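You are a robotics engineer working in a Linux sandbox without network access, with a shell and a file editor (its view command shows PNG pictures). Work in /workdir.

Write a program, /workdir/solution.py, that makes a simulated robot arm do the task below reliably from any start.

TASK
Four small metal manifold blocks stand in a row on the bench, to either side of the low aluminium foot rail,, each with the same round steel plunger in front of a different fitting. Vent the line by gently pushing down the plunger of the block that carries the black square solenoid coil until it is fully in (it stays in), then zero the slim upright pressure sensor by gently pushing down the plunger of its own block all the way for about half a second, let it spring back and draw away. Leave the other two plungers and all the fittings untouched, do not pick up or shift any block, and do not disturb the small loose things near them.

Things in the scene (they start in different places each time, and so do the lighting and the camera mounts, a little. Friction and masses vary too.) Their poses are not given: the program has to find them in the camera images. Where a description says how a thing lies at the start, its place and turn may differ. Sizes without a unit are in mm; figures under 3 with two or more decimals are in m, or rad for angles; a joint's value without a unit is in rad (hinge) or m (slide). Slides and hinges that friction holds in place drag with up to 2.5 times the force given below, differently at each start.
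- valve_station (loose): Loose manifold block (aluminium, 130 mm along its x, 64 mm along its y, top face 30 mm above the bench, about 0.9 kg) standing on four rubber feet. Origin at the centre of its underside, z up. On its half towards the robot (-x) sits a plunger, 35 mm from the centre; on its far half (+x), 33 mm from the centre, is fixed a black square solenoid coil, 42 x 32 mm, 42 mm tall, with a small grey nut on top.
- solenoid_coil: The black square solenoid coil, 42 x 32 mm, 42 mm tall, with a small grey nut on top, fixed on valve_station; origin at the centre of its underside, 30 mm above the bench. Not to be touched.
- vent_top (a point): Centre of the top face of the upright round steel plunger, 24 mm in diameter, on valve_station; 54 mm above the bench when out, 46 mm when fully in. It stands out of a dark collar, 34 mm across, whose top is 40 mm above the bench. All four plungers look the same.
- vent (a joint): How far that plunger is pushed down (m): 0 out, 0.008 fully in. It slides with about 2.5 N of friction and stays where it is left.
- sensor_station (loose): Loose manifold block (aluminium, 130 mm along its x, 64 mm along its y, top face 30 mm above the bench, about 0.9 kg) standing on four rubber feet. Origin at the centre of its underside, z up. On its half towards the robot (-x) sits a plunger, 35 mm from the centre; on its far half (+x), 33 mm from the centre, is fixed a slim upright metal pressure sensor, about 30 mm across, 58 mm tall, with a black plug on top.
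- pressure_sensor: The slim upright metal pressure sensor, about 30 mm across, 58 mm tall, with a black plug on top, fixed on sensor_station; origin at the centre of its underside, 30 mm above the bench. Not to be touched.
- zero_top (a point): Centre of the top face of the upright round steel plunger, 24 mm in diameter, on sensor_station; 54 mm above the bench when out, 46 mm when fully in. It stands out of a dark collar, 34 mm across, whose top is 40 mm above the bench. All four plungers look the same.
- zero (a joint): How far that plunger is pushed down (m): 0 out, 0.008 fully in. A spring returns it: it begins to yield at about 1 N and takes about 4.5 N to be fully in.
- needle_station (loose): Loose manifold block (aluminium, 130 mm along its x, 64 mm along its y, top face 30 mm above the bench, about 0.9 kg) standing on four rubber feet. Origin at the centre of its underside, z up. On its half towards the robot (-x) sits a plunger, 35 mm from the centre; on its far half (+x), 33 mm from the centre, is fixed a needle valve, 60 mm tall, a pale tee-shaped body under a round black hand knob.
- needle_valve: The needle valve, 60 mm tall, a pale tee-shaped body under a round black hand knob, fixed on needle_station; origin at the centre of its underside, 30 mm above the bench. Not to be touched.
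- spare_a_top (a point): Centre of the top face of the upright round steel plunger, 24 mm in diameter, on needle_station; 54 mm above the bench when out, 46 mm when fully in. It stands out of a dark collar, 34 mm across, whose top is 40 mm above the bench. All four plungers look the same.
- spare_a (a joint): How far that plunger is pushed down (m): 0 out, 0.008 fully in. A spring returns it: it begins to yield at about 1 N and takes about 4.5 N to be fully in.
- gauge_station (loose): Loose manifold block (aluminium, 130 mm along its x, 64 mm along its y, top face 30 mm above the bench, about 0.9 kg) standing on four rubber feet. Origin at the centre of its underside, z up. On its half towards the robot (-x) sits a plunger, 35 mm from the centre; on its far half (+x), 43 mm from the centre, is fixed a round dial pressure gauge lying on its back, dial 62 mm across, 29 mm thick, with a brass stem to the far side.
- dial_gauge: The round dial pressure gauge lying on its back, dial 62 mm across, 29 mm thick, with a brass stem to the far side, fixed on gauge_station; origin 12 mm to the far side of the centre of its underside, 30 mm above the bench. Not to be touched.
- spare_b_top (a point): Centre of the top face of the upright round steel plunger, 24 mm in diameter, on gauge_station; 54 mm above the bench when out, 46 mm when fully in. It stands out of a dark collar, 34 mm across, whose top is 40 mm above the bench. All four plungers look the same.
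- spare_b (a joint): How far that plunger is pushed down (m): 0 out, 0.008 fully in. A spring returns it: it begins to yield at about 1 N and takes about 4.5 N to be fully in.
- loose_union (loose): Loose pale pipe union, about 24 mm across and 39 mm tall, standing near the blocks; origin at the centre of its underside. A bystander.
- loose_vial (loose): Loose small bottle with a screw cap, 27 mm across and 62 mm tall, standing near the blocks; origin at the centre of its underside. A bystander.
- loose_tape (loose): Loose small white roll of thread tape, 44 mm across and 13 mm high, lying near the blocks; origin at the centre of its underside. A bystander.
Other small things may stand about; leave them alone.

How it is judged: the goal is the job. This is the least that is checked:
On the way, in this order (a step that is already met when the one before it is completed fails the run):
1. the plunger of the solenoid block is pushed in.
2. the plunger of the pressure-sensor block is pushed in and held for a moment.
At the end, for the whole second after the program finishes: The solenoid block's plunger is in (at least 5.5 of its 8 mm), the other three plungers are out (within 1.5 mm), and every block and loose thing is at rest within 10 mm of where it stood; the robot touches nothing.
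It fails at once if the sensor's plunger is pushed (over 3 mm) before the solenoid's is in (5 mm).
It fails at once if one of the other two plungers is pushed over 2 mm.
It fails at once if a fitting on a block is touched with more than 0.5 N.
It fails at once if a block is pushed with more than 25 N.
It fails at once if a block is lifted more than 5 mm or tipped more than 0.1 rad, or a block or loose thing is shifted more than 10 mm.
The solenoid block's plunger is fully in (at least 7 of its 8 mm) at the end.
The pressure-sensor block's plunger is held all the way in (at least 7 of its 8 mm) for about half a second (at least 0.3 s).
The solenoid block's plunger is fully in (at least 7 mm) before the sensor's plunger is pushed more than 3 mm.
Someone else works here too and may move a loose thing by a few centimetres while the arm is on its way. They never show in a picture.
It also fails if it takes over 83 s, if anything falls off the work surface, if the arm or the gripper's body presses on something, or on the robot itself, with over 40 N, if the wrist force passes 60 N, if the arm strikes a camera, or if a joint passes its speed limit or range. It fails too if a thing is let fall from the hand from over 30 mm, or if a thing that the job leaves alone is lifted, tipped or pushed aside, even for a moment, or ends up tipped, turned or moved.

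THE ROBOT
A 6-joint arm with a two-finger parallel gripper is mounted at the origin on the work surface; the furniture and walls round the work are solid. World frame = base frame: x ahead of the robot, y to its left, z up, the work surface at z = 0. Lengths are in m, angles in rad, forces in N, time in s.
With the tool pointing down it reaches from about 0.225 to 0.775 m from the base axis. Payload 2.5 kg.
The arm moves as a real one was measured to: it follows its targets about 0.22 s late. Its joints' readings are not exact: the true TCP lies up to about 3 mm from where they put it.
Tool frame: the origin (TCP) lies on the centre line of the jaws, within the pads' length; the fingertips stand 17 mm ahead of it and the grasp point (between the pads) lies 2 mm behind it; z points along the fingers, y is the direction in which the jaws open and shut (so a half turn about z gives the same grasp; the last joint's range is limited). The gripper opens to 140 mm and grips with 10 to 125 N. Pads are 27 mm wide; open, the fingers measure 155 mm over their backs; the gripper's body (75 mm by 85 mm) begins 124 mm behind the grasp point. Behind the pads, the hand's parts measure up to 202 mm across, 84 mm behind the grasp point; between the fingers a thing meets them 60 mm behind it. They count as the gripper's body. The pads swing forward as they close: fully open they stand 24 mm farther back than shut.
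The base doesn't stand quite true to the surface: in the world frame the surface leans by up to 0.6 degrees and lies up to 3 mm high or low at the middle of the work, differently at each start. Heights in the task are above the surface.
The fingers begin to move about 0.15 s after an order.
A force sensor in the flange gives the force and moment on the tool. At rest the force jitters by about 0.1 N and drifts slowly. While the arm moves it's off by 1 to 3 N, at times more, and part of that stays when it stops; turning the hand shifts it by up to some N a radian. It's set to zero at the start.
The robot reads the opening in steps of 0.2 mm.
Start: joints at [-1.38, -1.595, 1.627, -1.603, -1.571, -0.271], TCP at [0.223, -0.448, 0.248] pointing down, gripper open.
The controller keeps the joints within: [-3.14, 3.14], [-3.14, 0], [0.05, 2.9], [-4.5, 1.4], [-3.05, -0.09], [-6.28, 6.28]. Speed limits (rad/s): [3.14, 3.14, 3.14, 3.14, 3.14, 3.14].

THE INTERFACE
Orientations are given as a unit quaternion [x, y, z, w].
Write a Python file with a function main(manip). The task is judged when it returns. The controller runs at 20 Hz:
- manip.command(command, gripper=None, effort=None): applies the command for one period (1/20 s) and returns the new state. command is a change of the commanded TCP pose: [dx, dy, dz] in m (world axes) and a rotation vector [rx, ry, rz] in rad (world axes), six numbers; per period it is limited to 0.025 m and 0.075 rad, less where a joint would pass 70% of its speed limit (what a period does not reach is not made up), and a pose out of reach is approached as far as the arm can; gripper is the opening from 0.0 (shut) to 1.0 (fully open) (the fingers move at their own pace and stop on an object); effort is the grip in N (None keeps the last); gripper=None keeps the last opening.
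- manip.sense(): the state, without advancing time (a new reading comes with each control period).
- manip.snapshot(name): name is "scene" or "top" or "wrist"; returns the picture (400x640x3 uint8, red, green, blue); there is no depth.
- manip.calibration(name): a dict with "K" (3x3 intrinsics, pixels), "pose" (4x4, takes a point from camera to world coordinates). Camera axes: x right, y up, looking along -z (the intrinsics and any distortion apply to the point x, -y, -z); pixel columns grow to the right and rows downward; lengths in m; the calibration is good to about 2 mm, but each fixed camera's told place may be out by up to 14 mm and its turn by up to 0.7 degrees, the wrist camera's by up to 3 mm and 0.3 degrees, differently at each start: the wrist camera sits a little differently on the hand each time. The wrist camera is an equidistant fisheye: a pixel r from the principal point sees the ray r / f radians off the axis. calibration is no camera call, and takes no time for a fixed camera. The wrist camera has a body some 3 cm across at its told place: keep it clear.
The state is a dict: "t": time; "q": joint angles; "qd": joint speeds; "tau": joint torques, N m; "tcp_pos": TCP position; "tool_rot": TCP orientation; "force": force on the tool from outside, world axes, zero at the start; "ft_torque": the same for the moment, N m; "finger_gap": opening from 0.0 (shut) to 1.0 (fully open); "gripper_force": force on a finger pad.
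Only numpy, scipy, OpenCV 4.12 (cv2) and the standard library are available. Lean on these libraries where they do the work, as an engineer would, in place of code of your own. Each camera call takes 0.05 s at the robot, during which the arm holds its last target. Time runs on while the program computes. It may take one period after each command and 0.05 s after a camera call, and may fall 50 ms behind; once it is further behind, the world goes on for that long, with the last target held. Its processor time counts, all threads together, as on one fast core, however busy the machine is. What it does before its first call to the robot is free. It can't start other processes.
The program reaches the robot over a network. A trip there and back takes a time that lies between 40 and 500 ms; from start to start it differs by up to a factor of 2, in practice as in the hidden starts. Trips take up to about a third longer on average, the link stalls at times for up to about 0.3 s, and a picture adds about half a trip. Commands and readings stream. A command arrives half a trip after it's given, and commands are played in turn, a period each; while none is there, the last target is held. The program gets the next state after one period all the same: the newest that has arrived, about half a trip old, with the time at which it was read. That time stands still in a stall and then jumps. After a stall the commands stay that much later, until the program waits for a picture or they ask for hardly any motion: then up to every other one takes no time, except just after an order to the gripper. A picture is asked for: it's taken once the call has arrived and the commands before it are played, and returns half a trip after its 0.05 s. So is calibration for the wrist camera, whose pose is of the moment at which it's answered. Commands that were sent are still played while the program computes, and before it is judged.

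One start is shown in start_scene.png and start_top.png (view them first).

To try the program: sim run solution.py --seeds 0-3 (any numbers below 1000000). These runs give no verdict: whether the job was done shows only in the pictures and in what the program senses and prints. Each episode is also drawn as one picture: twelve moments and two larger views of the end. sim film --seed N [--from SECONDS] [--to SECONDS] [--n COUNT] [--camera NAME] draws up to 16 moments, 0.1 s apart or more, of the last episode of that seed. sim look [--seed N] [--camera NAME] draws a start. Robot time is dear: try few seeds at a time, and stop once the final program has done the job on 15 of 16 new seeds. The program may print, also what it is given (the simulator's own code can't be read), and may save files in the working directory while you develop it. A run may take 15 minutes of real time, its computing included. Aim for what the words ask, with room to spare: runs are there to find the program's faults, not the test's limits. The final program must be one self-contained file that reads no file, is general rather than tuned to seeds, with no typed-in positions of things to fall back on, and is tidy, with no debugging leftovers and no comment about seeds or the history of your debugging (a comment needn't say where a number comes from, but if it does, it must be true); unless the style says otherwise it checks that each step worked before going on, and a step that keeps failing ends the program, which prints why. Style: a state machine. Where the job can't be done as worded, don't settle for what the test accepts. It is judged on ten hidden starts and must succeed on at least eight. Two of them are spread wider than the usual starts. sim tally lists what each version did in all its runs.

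View /workdir/start_scene.png

View /workdir/start_top.png

```bash
cd /workdir; ls -la; sim --help; sim run --help; sim look --help; sim film --help; nproc; python3 -V
```

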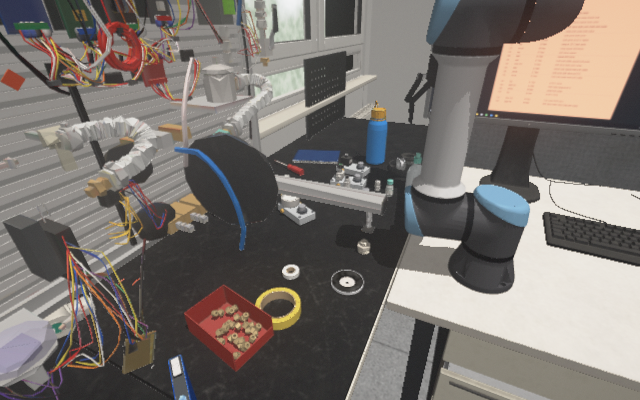

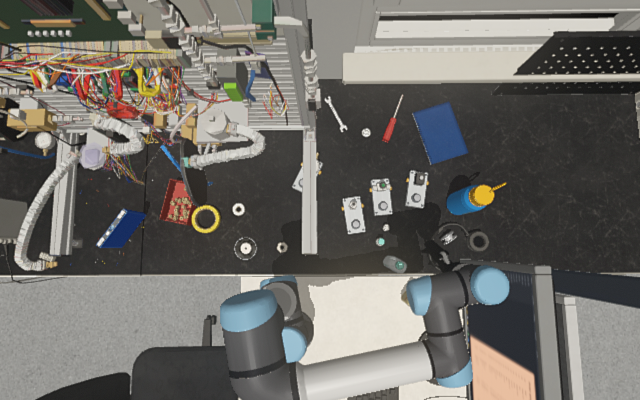

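```text
total 764
drwxr-xr-x  3 agent agent   4096 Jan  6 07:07 .
drwxr-xr-x 23 root  root    4096 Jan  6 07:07 ..
drwxr-xr-x  2 agent agent   4096 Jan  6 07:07 pics
-rw-r--r--  1 agent agent 391375 Jan  1  1970 start_scene.png
-rw-r--r--  1 agent agent 376071 Jan  1  1970 start_top.png
usage: sim [-h] {run,look,film,tally} ...

positional arguments:
  {run,look,film,tally}

options:
  -h, --help            show this help message and exit
usage: sim run [-h] [--seeds SEEDS] [--film] program

positional arguments:
  program

options:
  -h, --help     show this help message and exit
  --seeds SEEDS
  --film
usage: sim look [-h] [--seed SEED] [--camera CAMERA]

options:
  -h, --help       show this help message and exit
  --seed SEED
  --camera CAMERA
usage: sim film [-h] [--seed SEED] [--from START] [--to STOP] [--n N]
                [--camera CAMERA]

options:
  -h, --help       show this help message and exit
  --seed SEED
  --from START
  --to STOP
  --n N
  --camera CAMERA
4
Python 3.13.15
```

```bash
cd /workdir; for s in 0 1 2 3 4 5; do sim look --seed $s --camera top; done; sim look --seed 0 --camera wrist; sim look --seed 1; ls -la pics; sim tally; python3 -c "import numpy,scipy,cv2;print(cv2.__version__,scipy.__version__)"; pip list 2>/dev/null
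```

```text
picture: /workdir/pics/look_1.png
picture: /workdir/pics/look_2.png
picture: /workdir/pics/look_3.png
picture: /workdir/pics/look_4.png
picture: /workdir/pics/look_5.png
picture: /workdir/pics/look_6.png
picture: /workdir/pics/look_7.png
picture: /workdir/pics/look_8.png
total 3136
drwxr-xr-x 2 agent agent   4096 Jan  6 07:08 .
drwxr-xr-x 3 agent agent   4096 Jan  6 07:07 ..
-rw-r--r-- 1 agent agent 384358 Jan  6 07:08 look_1.png
-rw-r--r-- 1 agent agent 389886 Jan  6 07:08 look_2.png
-rw-r--r-- 1 agent agent 398595 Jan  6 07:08 look_3.png
-rw-r--r-- 1 agent agent 388248 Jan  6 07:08 look_4.png
-rw-r--r-- 1 agent agent 395857 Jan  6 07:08 look_5.png
-rw-r--r-- 1 agent agent 393373 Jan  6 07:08 look_6.png
-rw-r--r-- 1 agent agent 437999 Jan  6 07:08 look_7.png
-rw-r--r-- 1 agent agent 398611 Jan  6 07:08 look_8.png
no runs yet
4.12.0 1.16.1
```

```bash
cd /workdir; python3 -c "
import cv2,numpy as np
ims=[cv2.resize(cv2.imread(f'pics/look_{i}.png')[90:300,200:540],None,fx=2.5,fy=2.5,interpolation=cv2.INTER_CUBIC) for i in range(1,7)]
cv2.imwrite('m.png',np.vstack([np.hstack(ims[i:i+2]) for i in (0,2,4)]))"
```

View /workdir/m.png

View /workdir/pics/look_7.png

View /workdir/pics/look_8.png

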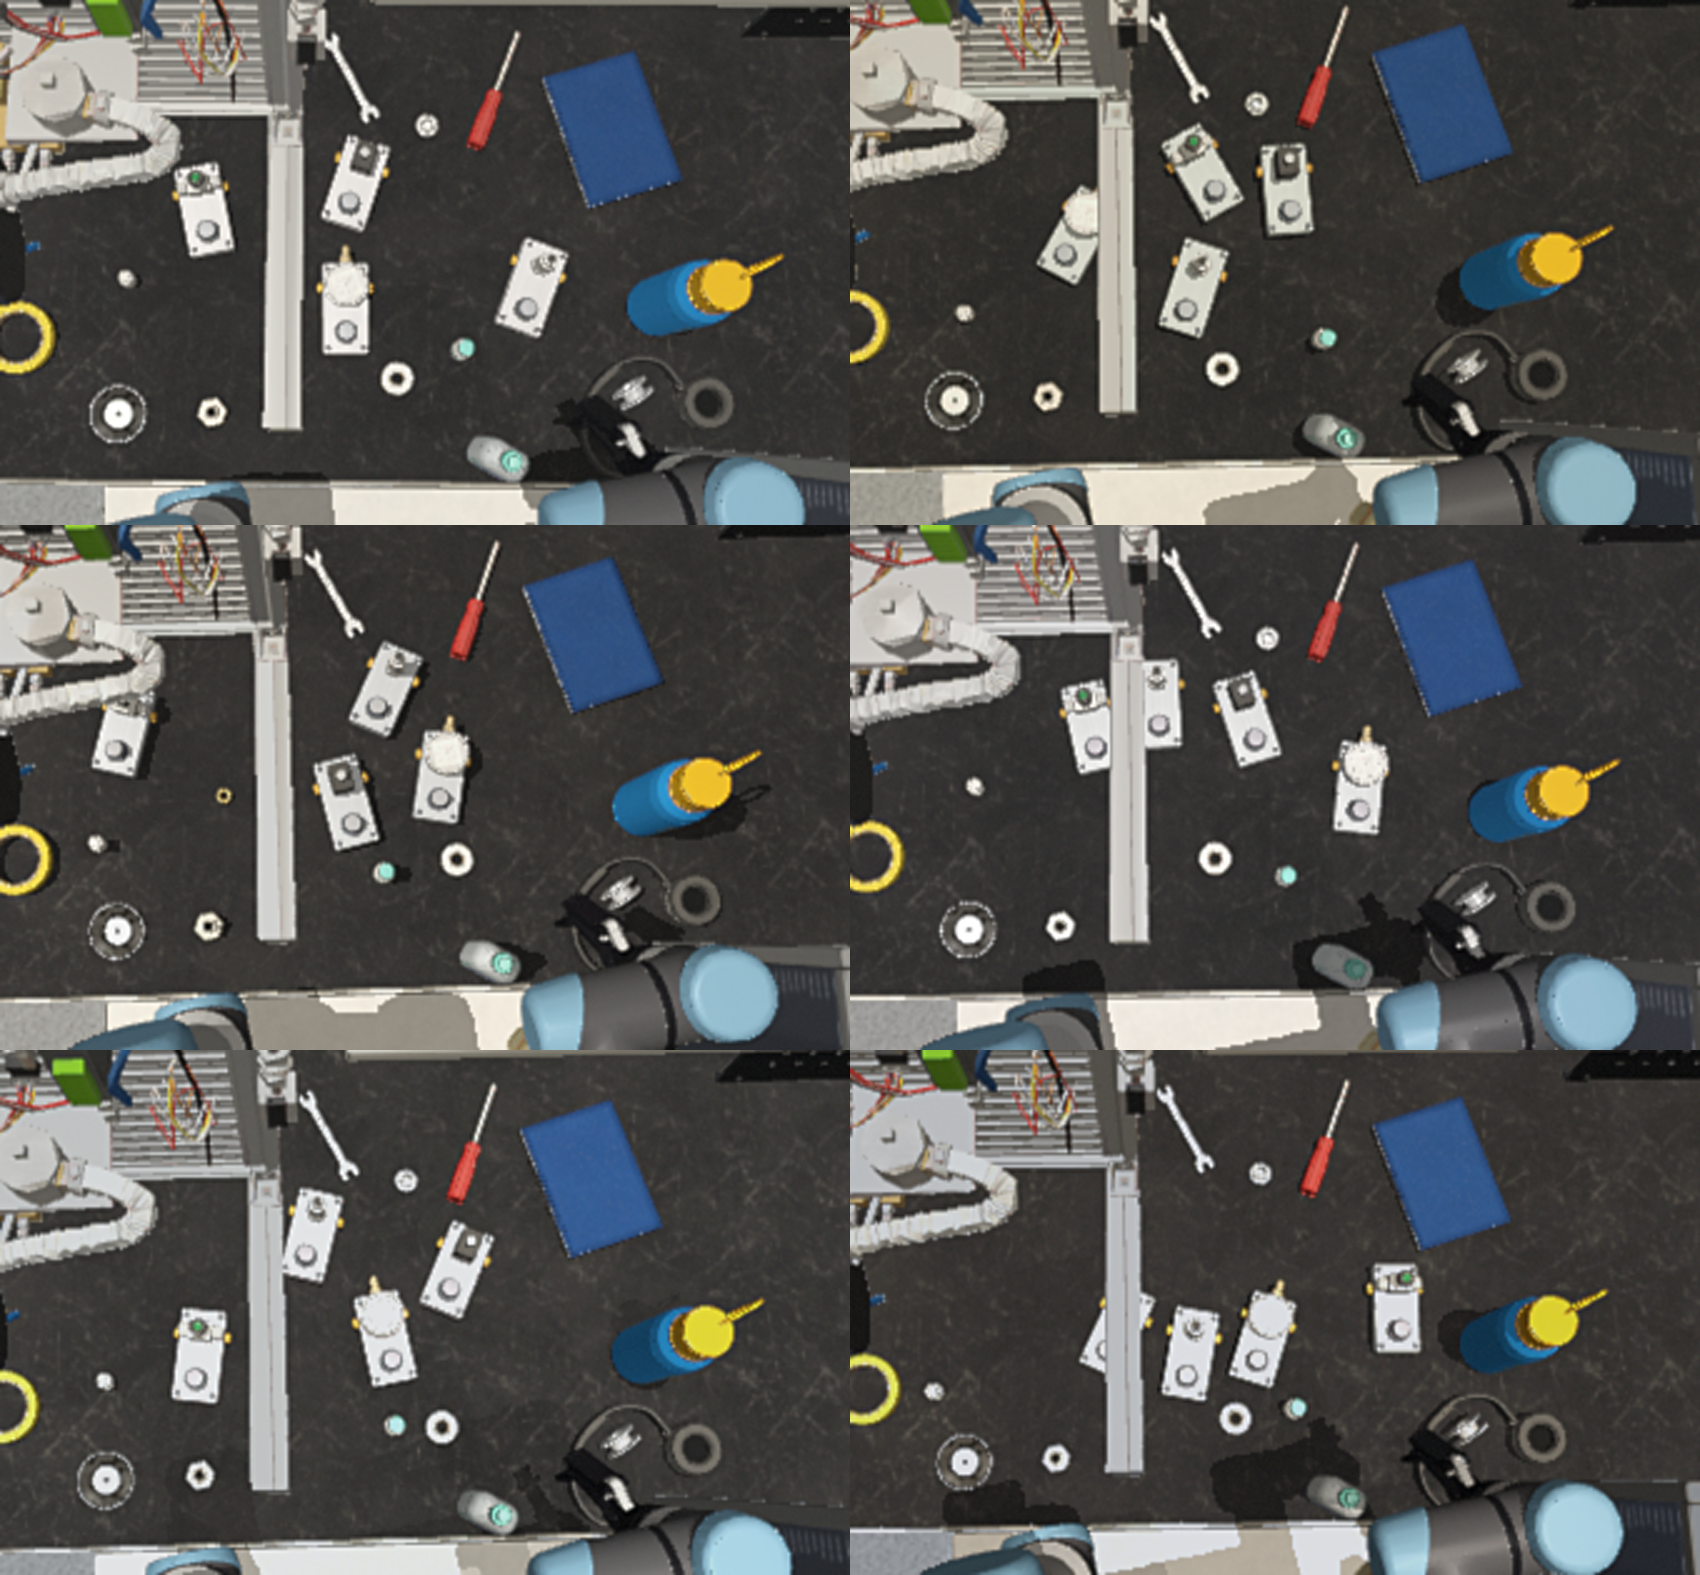

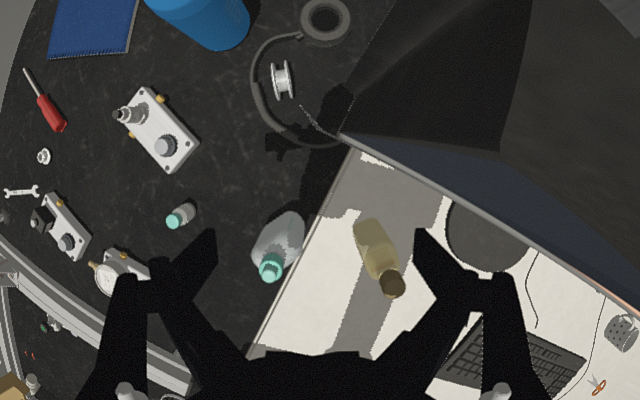

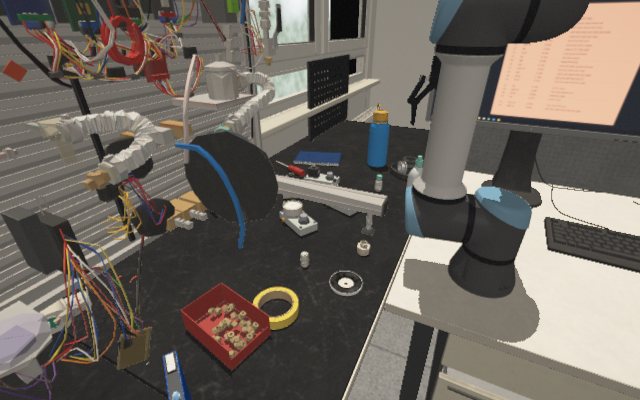

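```bash
cd /workdir; mkdir -p d; cat > e0.py <<'E'
import numpy as np, cv2, pickle
def main(m):
    np.set_printoptions(precision=4,suppress=True)
    print(m.sense())
    o={}
    for n in ('top','scene','wrist'):
        c=m.calibration(n); print(n,c); o[n]=(m.snapshot(n),c)
    print(m.sense())
    o['s']=m.sense()
    pickle.dump(o,open('d/e0.pk','wb'))
E
sim run e0.py --seeds 5
for s in $(seq 6 29); do sim look --seed $s --camera top; done >/dev/null; ls pics;  python3 -c "
import cv2,numpy as np
ims=[cv2.resize(cv2.imread(f'pics/look_{i}.png')[120:280,230:490],None,fx=1.7,fy=1.7,interpolation=cv2.INTER_CUBIC) for i in range(9,33)]
cv2.imwrite('m.png',np.vstack([np.hstack(ims[i:i+4]) for i in range(0,24,4)]))"
```

View /workdir/m.png

```text
seed 5: ran (4.28 s)
  peaks (forces smoothed over 0.04 s; joint_speed as a share of its limit): {'wrist_N': 0.02, 'joint_speed': 0.0}
  printed:
    {'t': 0.0, 'q': array([-1.3803, -1.5945,  1.6272, -1.6035, -1.5708, -0.2713]), 'qd': array([ 0.0001,  0.0007,  0.0001, -0.0002,  0.0002, -0.0001]), 'tau': array([ -0.1609, -22.2207, -23.7378,  -2.6546,  -0.0136,   0.0038]), 'tcp_pos': array([ 0.2228, -0.4476,  0.2482]), 'tool_rot': array([ 0.8502, -0.5265, -0.    ,  0.    ]), 'force': array([0., 0., 0.]), 'ft_torque': array([-0.0077, -0.0027, -0.0007]), 'gripper_force': 0.0, 'finger_gap': 0.9997499999999999}
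    top {'K': array([[373.6992,   0.    , 320.5705],
           [  0.    , 373.6992, 200.3246],
           [  0.    ,   0.    ,   1.    ]]), 'pose': array([[-0.0251,  0.9878, -0.1536,  0.2726],
           [-0.9997, -0.0259, -0.0035, -0.1109],
           [-0.0074,  0.1534,  0.9881,  1.3807],
           [ 0.    ,  0.    ,  0.    ,  1.    ]])}
    scene {'K': array([[318.2416,   0.    , 317.7048],
           [  0.    , 318.2416, 199.2366],
           [  0.    ,   0.    ,   1.    ]]), 'pose': array([[-0.896 ,  0.1919, -0.4005,  0.0921],
           [-0.4439, -0.4093,  0.7971,  0.7336],
           [-0.0109,  0.892 ,  0.4519,  0.5532],
           [ 0.    ,  0.    ,  0.    ,  1.    ]])}
    wrist {'K': array([[309.7069,   0.    , 318.1037],
           [  0.    , 309.7069, 201.2373],
           [  0.    ,   0.    ,   1.    ]]), 'pose': array([[-0.8952,  0.4332,  0.1044,  0.2539],
           [-0.4456, -0.87  , -0.2113, -0.52  ],
           [-0.0007, -0.2357,  0.9718,  0.4555],
           [ 0.    ,  0.    ,  0.    ,  1.    ]])}
    {'t': 2.7167, 'q': array([-1.3803, -1.5945,  1.6272, -1.6035, -1.5708, -0.2713]), 'qd': array([-0.0002, -0.0005,  0.0003,  0.0003, -0.0005, -0.0009]), 'tau': array([ -0.1651, -22.2023, -23.7288,  -2.6625,  -0.0016,   0.0094]), 'tcp_pos': array([ 0.2228, -0.4476,  0.2482]), 'tool_rot': array([ 0.8502, -0.5265, -0.    ,  0.    ]), 'force': array([-0.2114, -0.2784,  0.0799]), 'ft_torque': array([-0.0051,  0.0108, -0.0064]), 'gripper_force': 0.0, 'finger_gap': 0.9997499999999999}
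1 run
look_1.png
look_10.png
look_11.png
look_12.png
look_13.png
look_14.png
look_15.png
look_16.png
look_17.png
look_18.png
look_19.png
look_2.png
look_20.png
look_21.png
look_22.png
look_23.png
look_24.png
look_25.png
look_26.png
look_27.png
look_28.png
look_29.png
look_3.png
look_30.png
look_31.png
look_32.png
look_4.png
look_5.png
look_6.png
look_7.png
look_8.png
look_9.png
```

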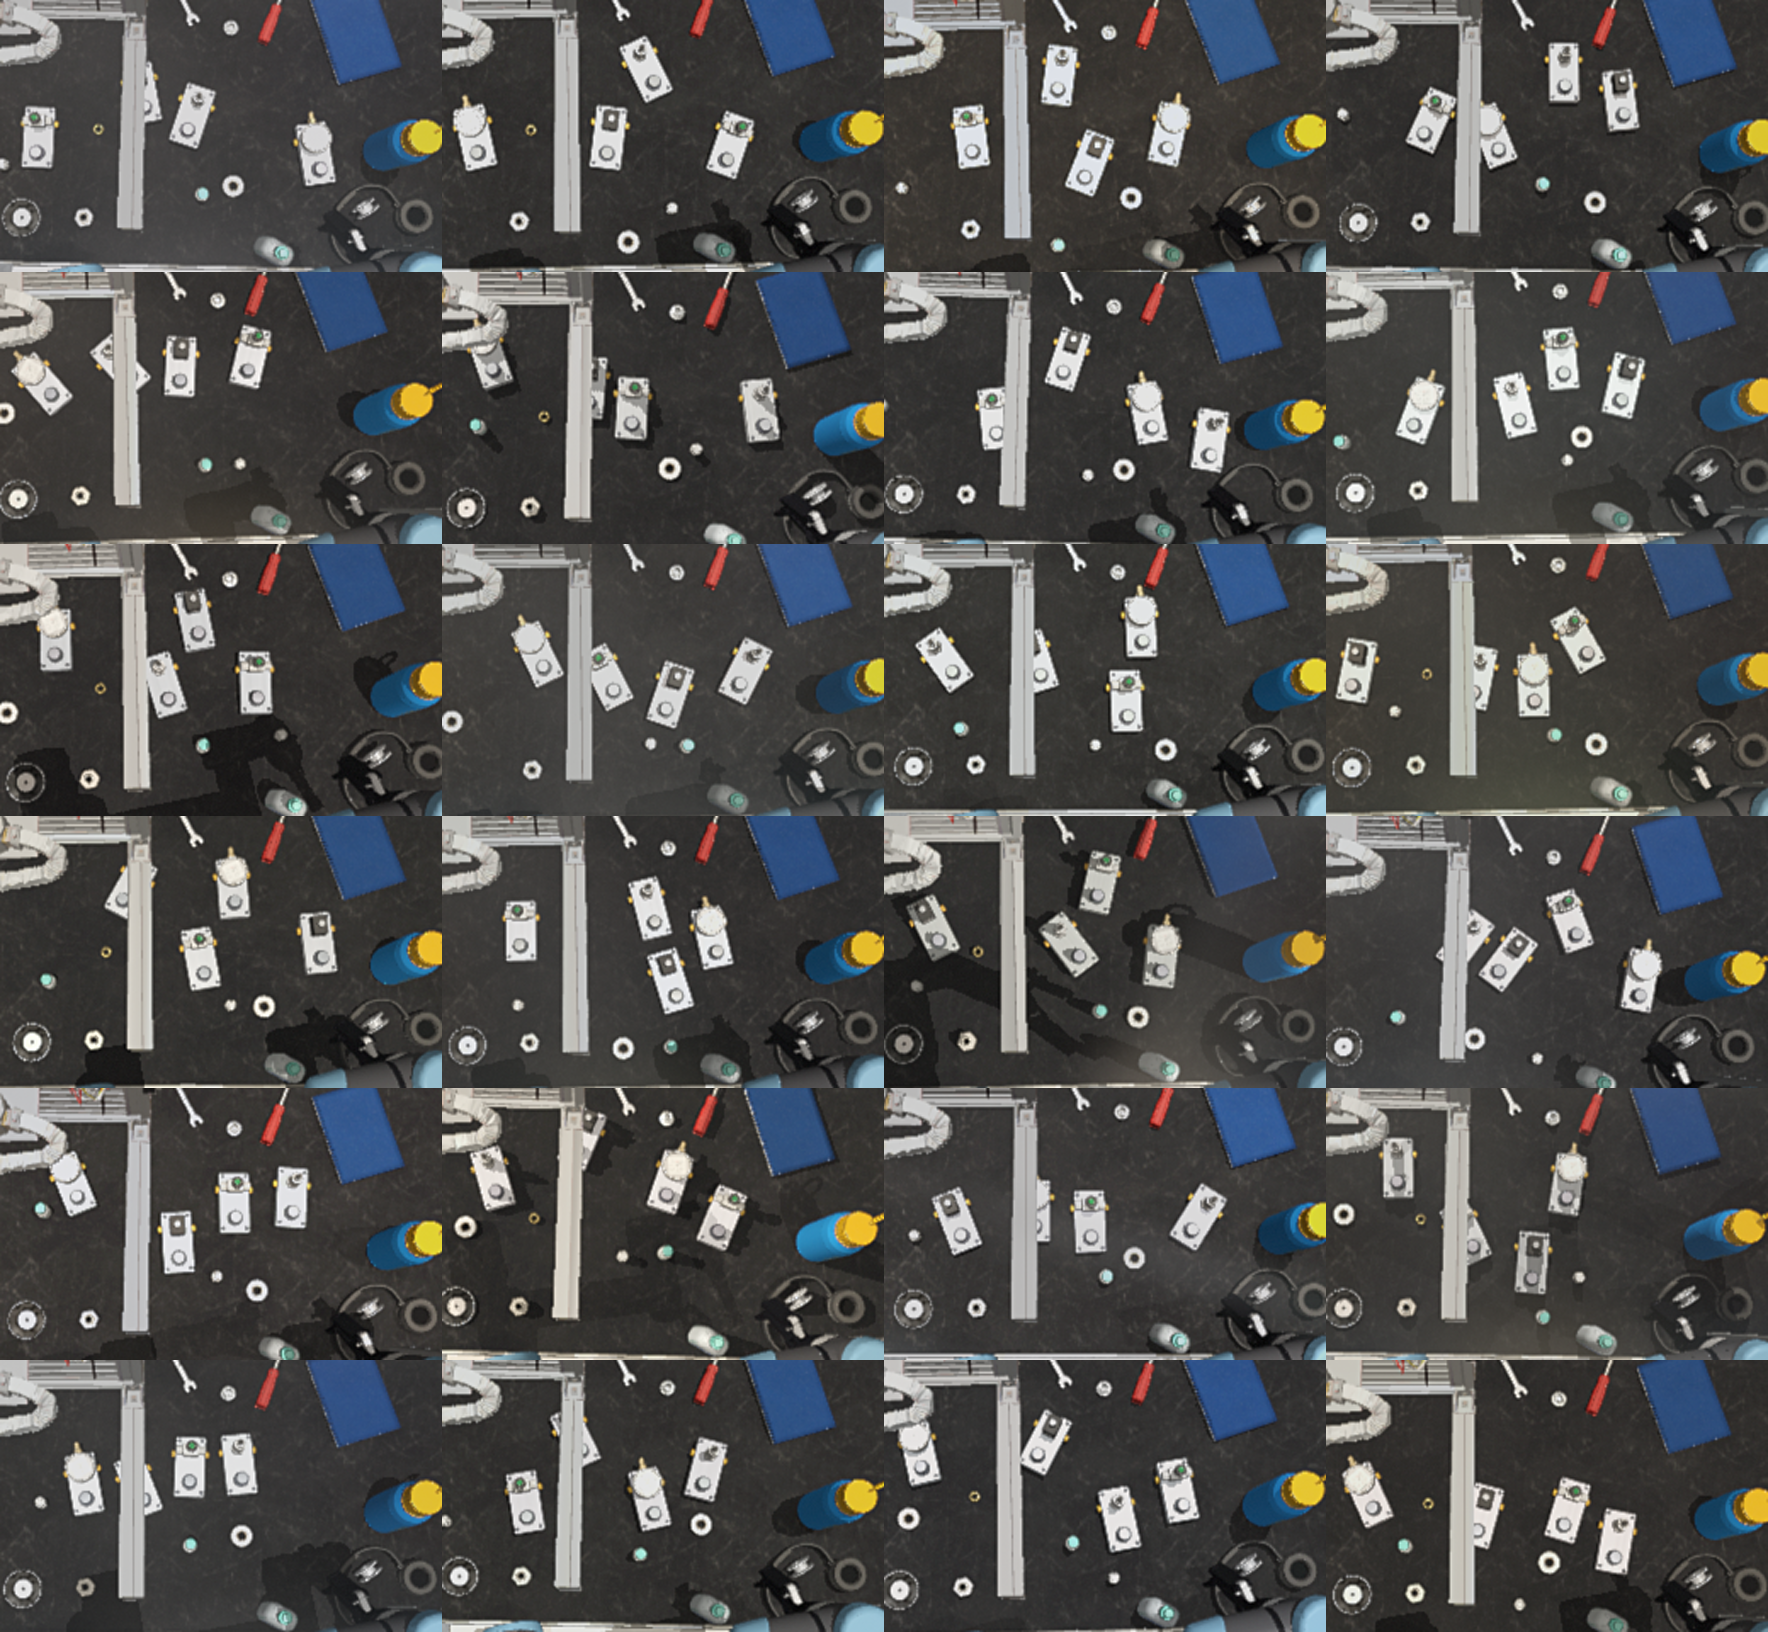

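```bash
cd /workdir; python3 -c "
import cv2,numpy as np,pickle
o=pickle.load(open('d/e0.pk','rb'))
def cr(n,x0,y0,x1,y1,s):
    im=cv2.resize(o[n][0][y0:y1,x0:x1,::-1],None,fx=s,fy=s,interpolation=cv2.INTER_CUBIC)
    for x in range((x0+19)//20*20,x1,20): cv2.putText(im,str(x),(int((x-x0+.5)*s),12),0,.45,(0,255,255)); cv2.line(im,(int((x-x0+.5)*s),0),(int((x-x0+.5)*s),20),(0,255,255))
    for y in range((y0+19)//20*20,y1,20): cv2.putText(im,str(y),(0,int((y-y0+.5)*s)),0,.45,(0,255,255)); cv2.line(im,(0,int((y-y0+.5)*s)),(20,int((y-y0+.5)*s)),(0,255,255))
    return im
cv2.imwrite('a.png',cr('scene',160,40,460,280,5));cv2.imwrite('b.png',cr('top',160,40,520,290,4))
"
```

View /workdir/a.png

View /workdir/b.png

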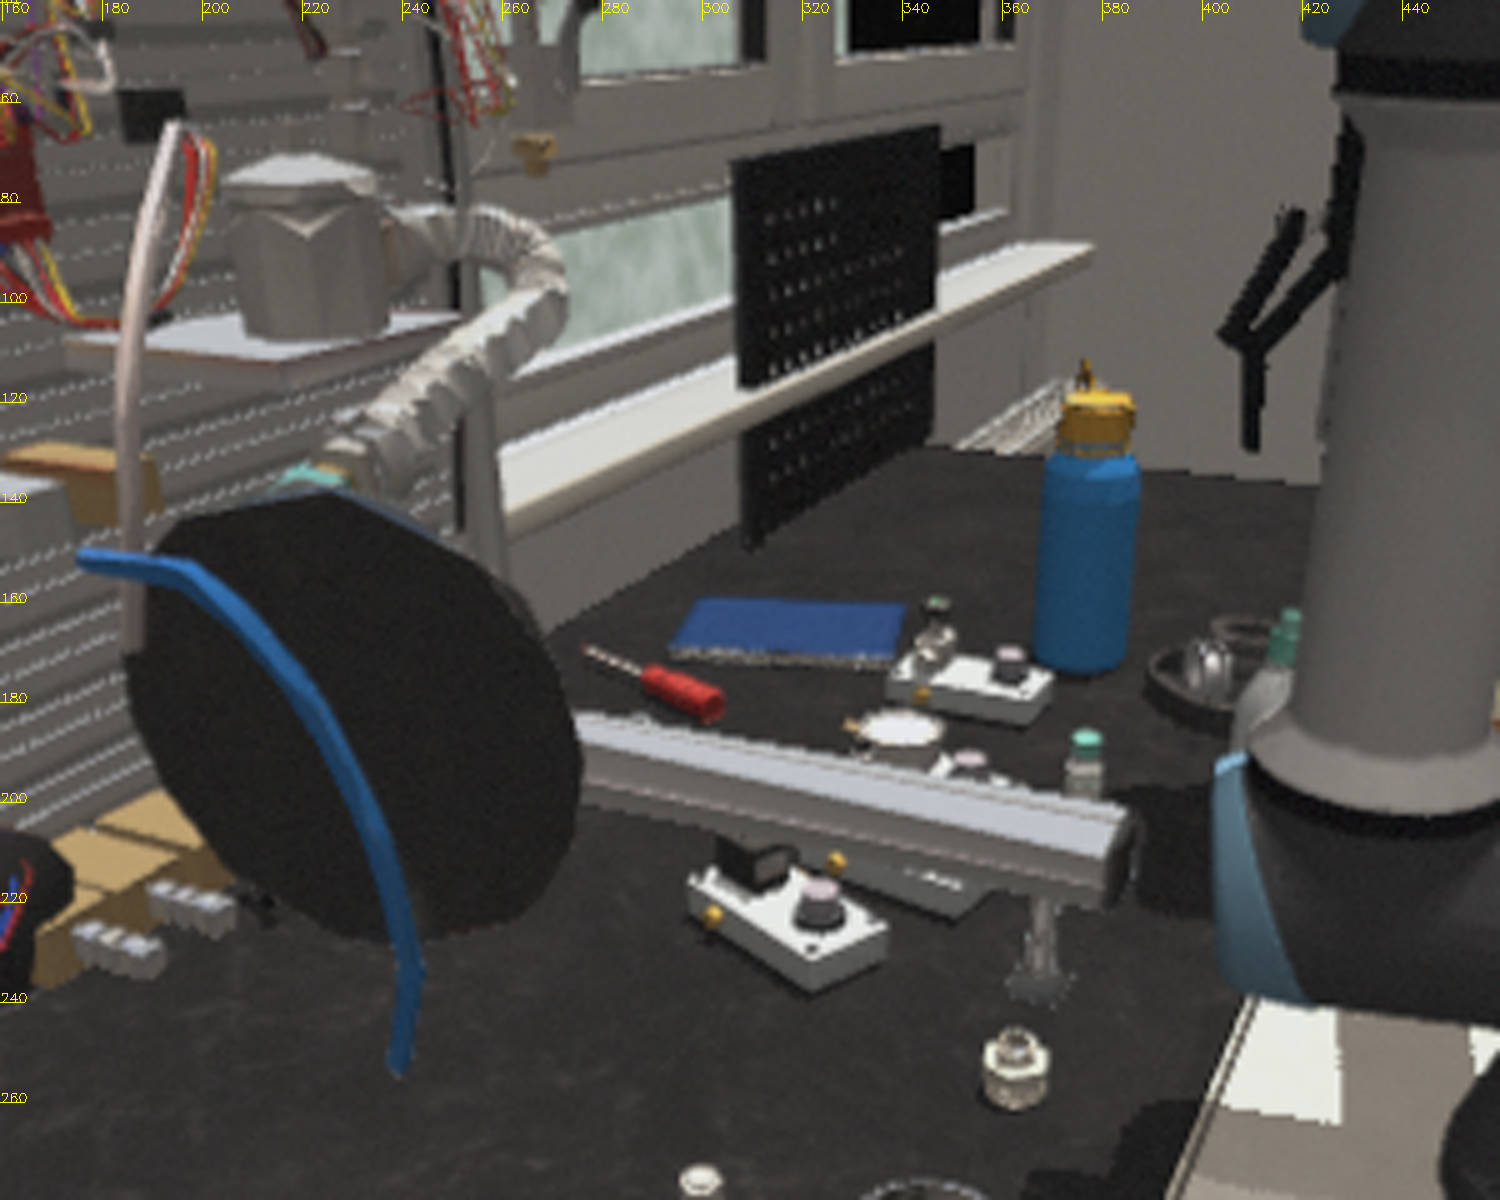

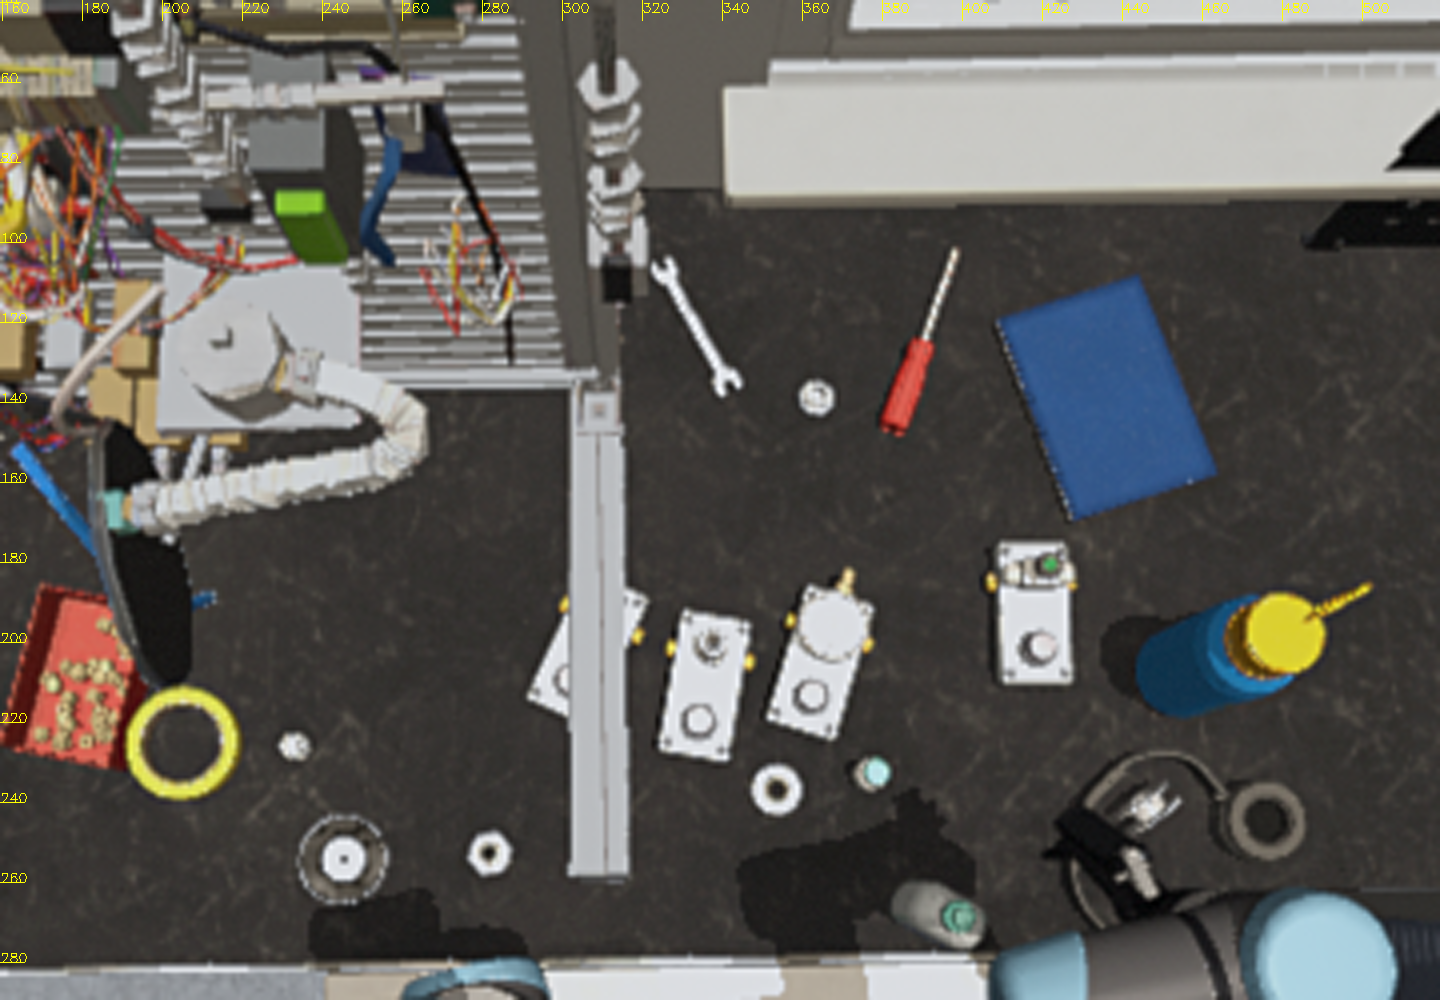

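```bash
cd /workdir; cat > t.py <<'E'
import numpy as np,pickle
np.set_printoptions(precision=3,suppress=True)
o=pickle.load(open('d/e0.pk','rb'))
def ray(n,u,v):
    c=o[n][1];K=c['K'];d=np.array([(u-K[0,2])/K[0,0],-(v-K[1,2])/K[1,1],-1]);d=c['pose'][:3,:3]@d
    return c['pose'][:3,3],d/np.linalg.norm(d)
def tri(a,b):
    A=0;B=0
    rs=(ray('scene',160+a[0]/5-.5,40+a[1]/5-.5),ray('top',160+b[0]/4-.5,40+b[1]/4-.5))
    for p,d in rs:
        M=np.eye(3)-np.outer(d,d);A=A+M;B=B+M@p
    X=np.linalg.solve(A,B);return X,np.linalg.norm(np.cross(X-rs[0][0],rs[0][1]))
def pl(n,b,z):
    s=5 if n=='scene' else 4
    p,d=ray(n,160+b[0]/s-.5,40+b[1]/s-.5);return p+d*(z-p[2])/d[2]
print('rail L',tri((1108,845),(570,875)));print('rail R',tri((1130,807),(628,875)))
print('bottle',tri((1098,398),(1285,632)))
print('hose bend',tri((545,280),(405,440)));print('hose end',tri((315,478),(118,510)));print('can',tri((300,168),(225,340)))
print('plunger',tri((818,890),(570,678)));print('plunger2',tri((1010,652),(1040,647)));print('nut',tri((1018,1040),(489,852)))
print('squeeze',tri((1292,612),(960,915)))
for b in [(570,435),(622,435),(570,875),(628,875),(570,380)]: print(pl('top',b,.12))
R=np.array([[0,0,0]])
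from scipy.spatial.transform import Rotation as Ro
s=o['s'];R=Ro.from_quat(s['tool_rot']).as_matrix();P=o['wrist'][1]['pose']
print(R);print(R.T@(P[:3,3]-s['tcp_pos']));print(R.T@P[:3,:3])
E
python3 t.py
```

```text
rail L (array([ 0.279, -0.039,  0.129]), np.float64(0.004406548200794389))
rail R (array([ 0.279, -0.087,  0.13 ]), np.float64(0.005515454065834441))
bottle (array([ 0.454, -0.597,  0.244]), np.float64(0.009632388101637576))
hose bend (array([0.565, 0.049, 0.426]), np.float64(0.004073455459907289))
hose end (array([0.536, 0.257, 0.38 ]), np.float64(0.006228900056709659))
can (array([0.616, 0.154, 0.484]), np.float64(0.005290247281561851))
plunger (array([ 0.454, -0.037,  0.057]), np.float64(0.006189650905222068))
plunger2 (array([ 0.474, -0.456,  0.061]), np.float64(0.009225270293363154))
nut (array([0.3  , 0.037, 0.04 ]), np.float64(0.0037931380701494797))
squeeze (array([ 0.241, -0.352,  0.167]), np.float64(0.006063240239051597))
[ 0.654 -0.046  0.12 ]
[ 0.653 -0.092  0.12 ]
[ 0.275 -0.04   0.12 ]
[ 0.273 -0.088  0.12 ]
[ 0.704 -0.047  0.12 ]
[[ 0.446 -0.895 -0.   ]
 [-0.895 -0.446 -0.   ]
 [ 0.     0.    -1.   ]]
[ 0.079  0.004 -0.207]
[[ 0.     0.972  0.236]
 [ 1.    -0.     0.001]
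 [ 0.001  0.236 -0.972]]
```

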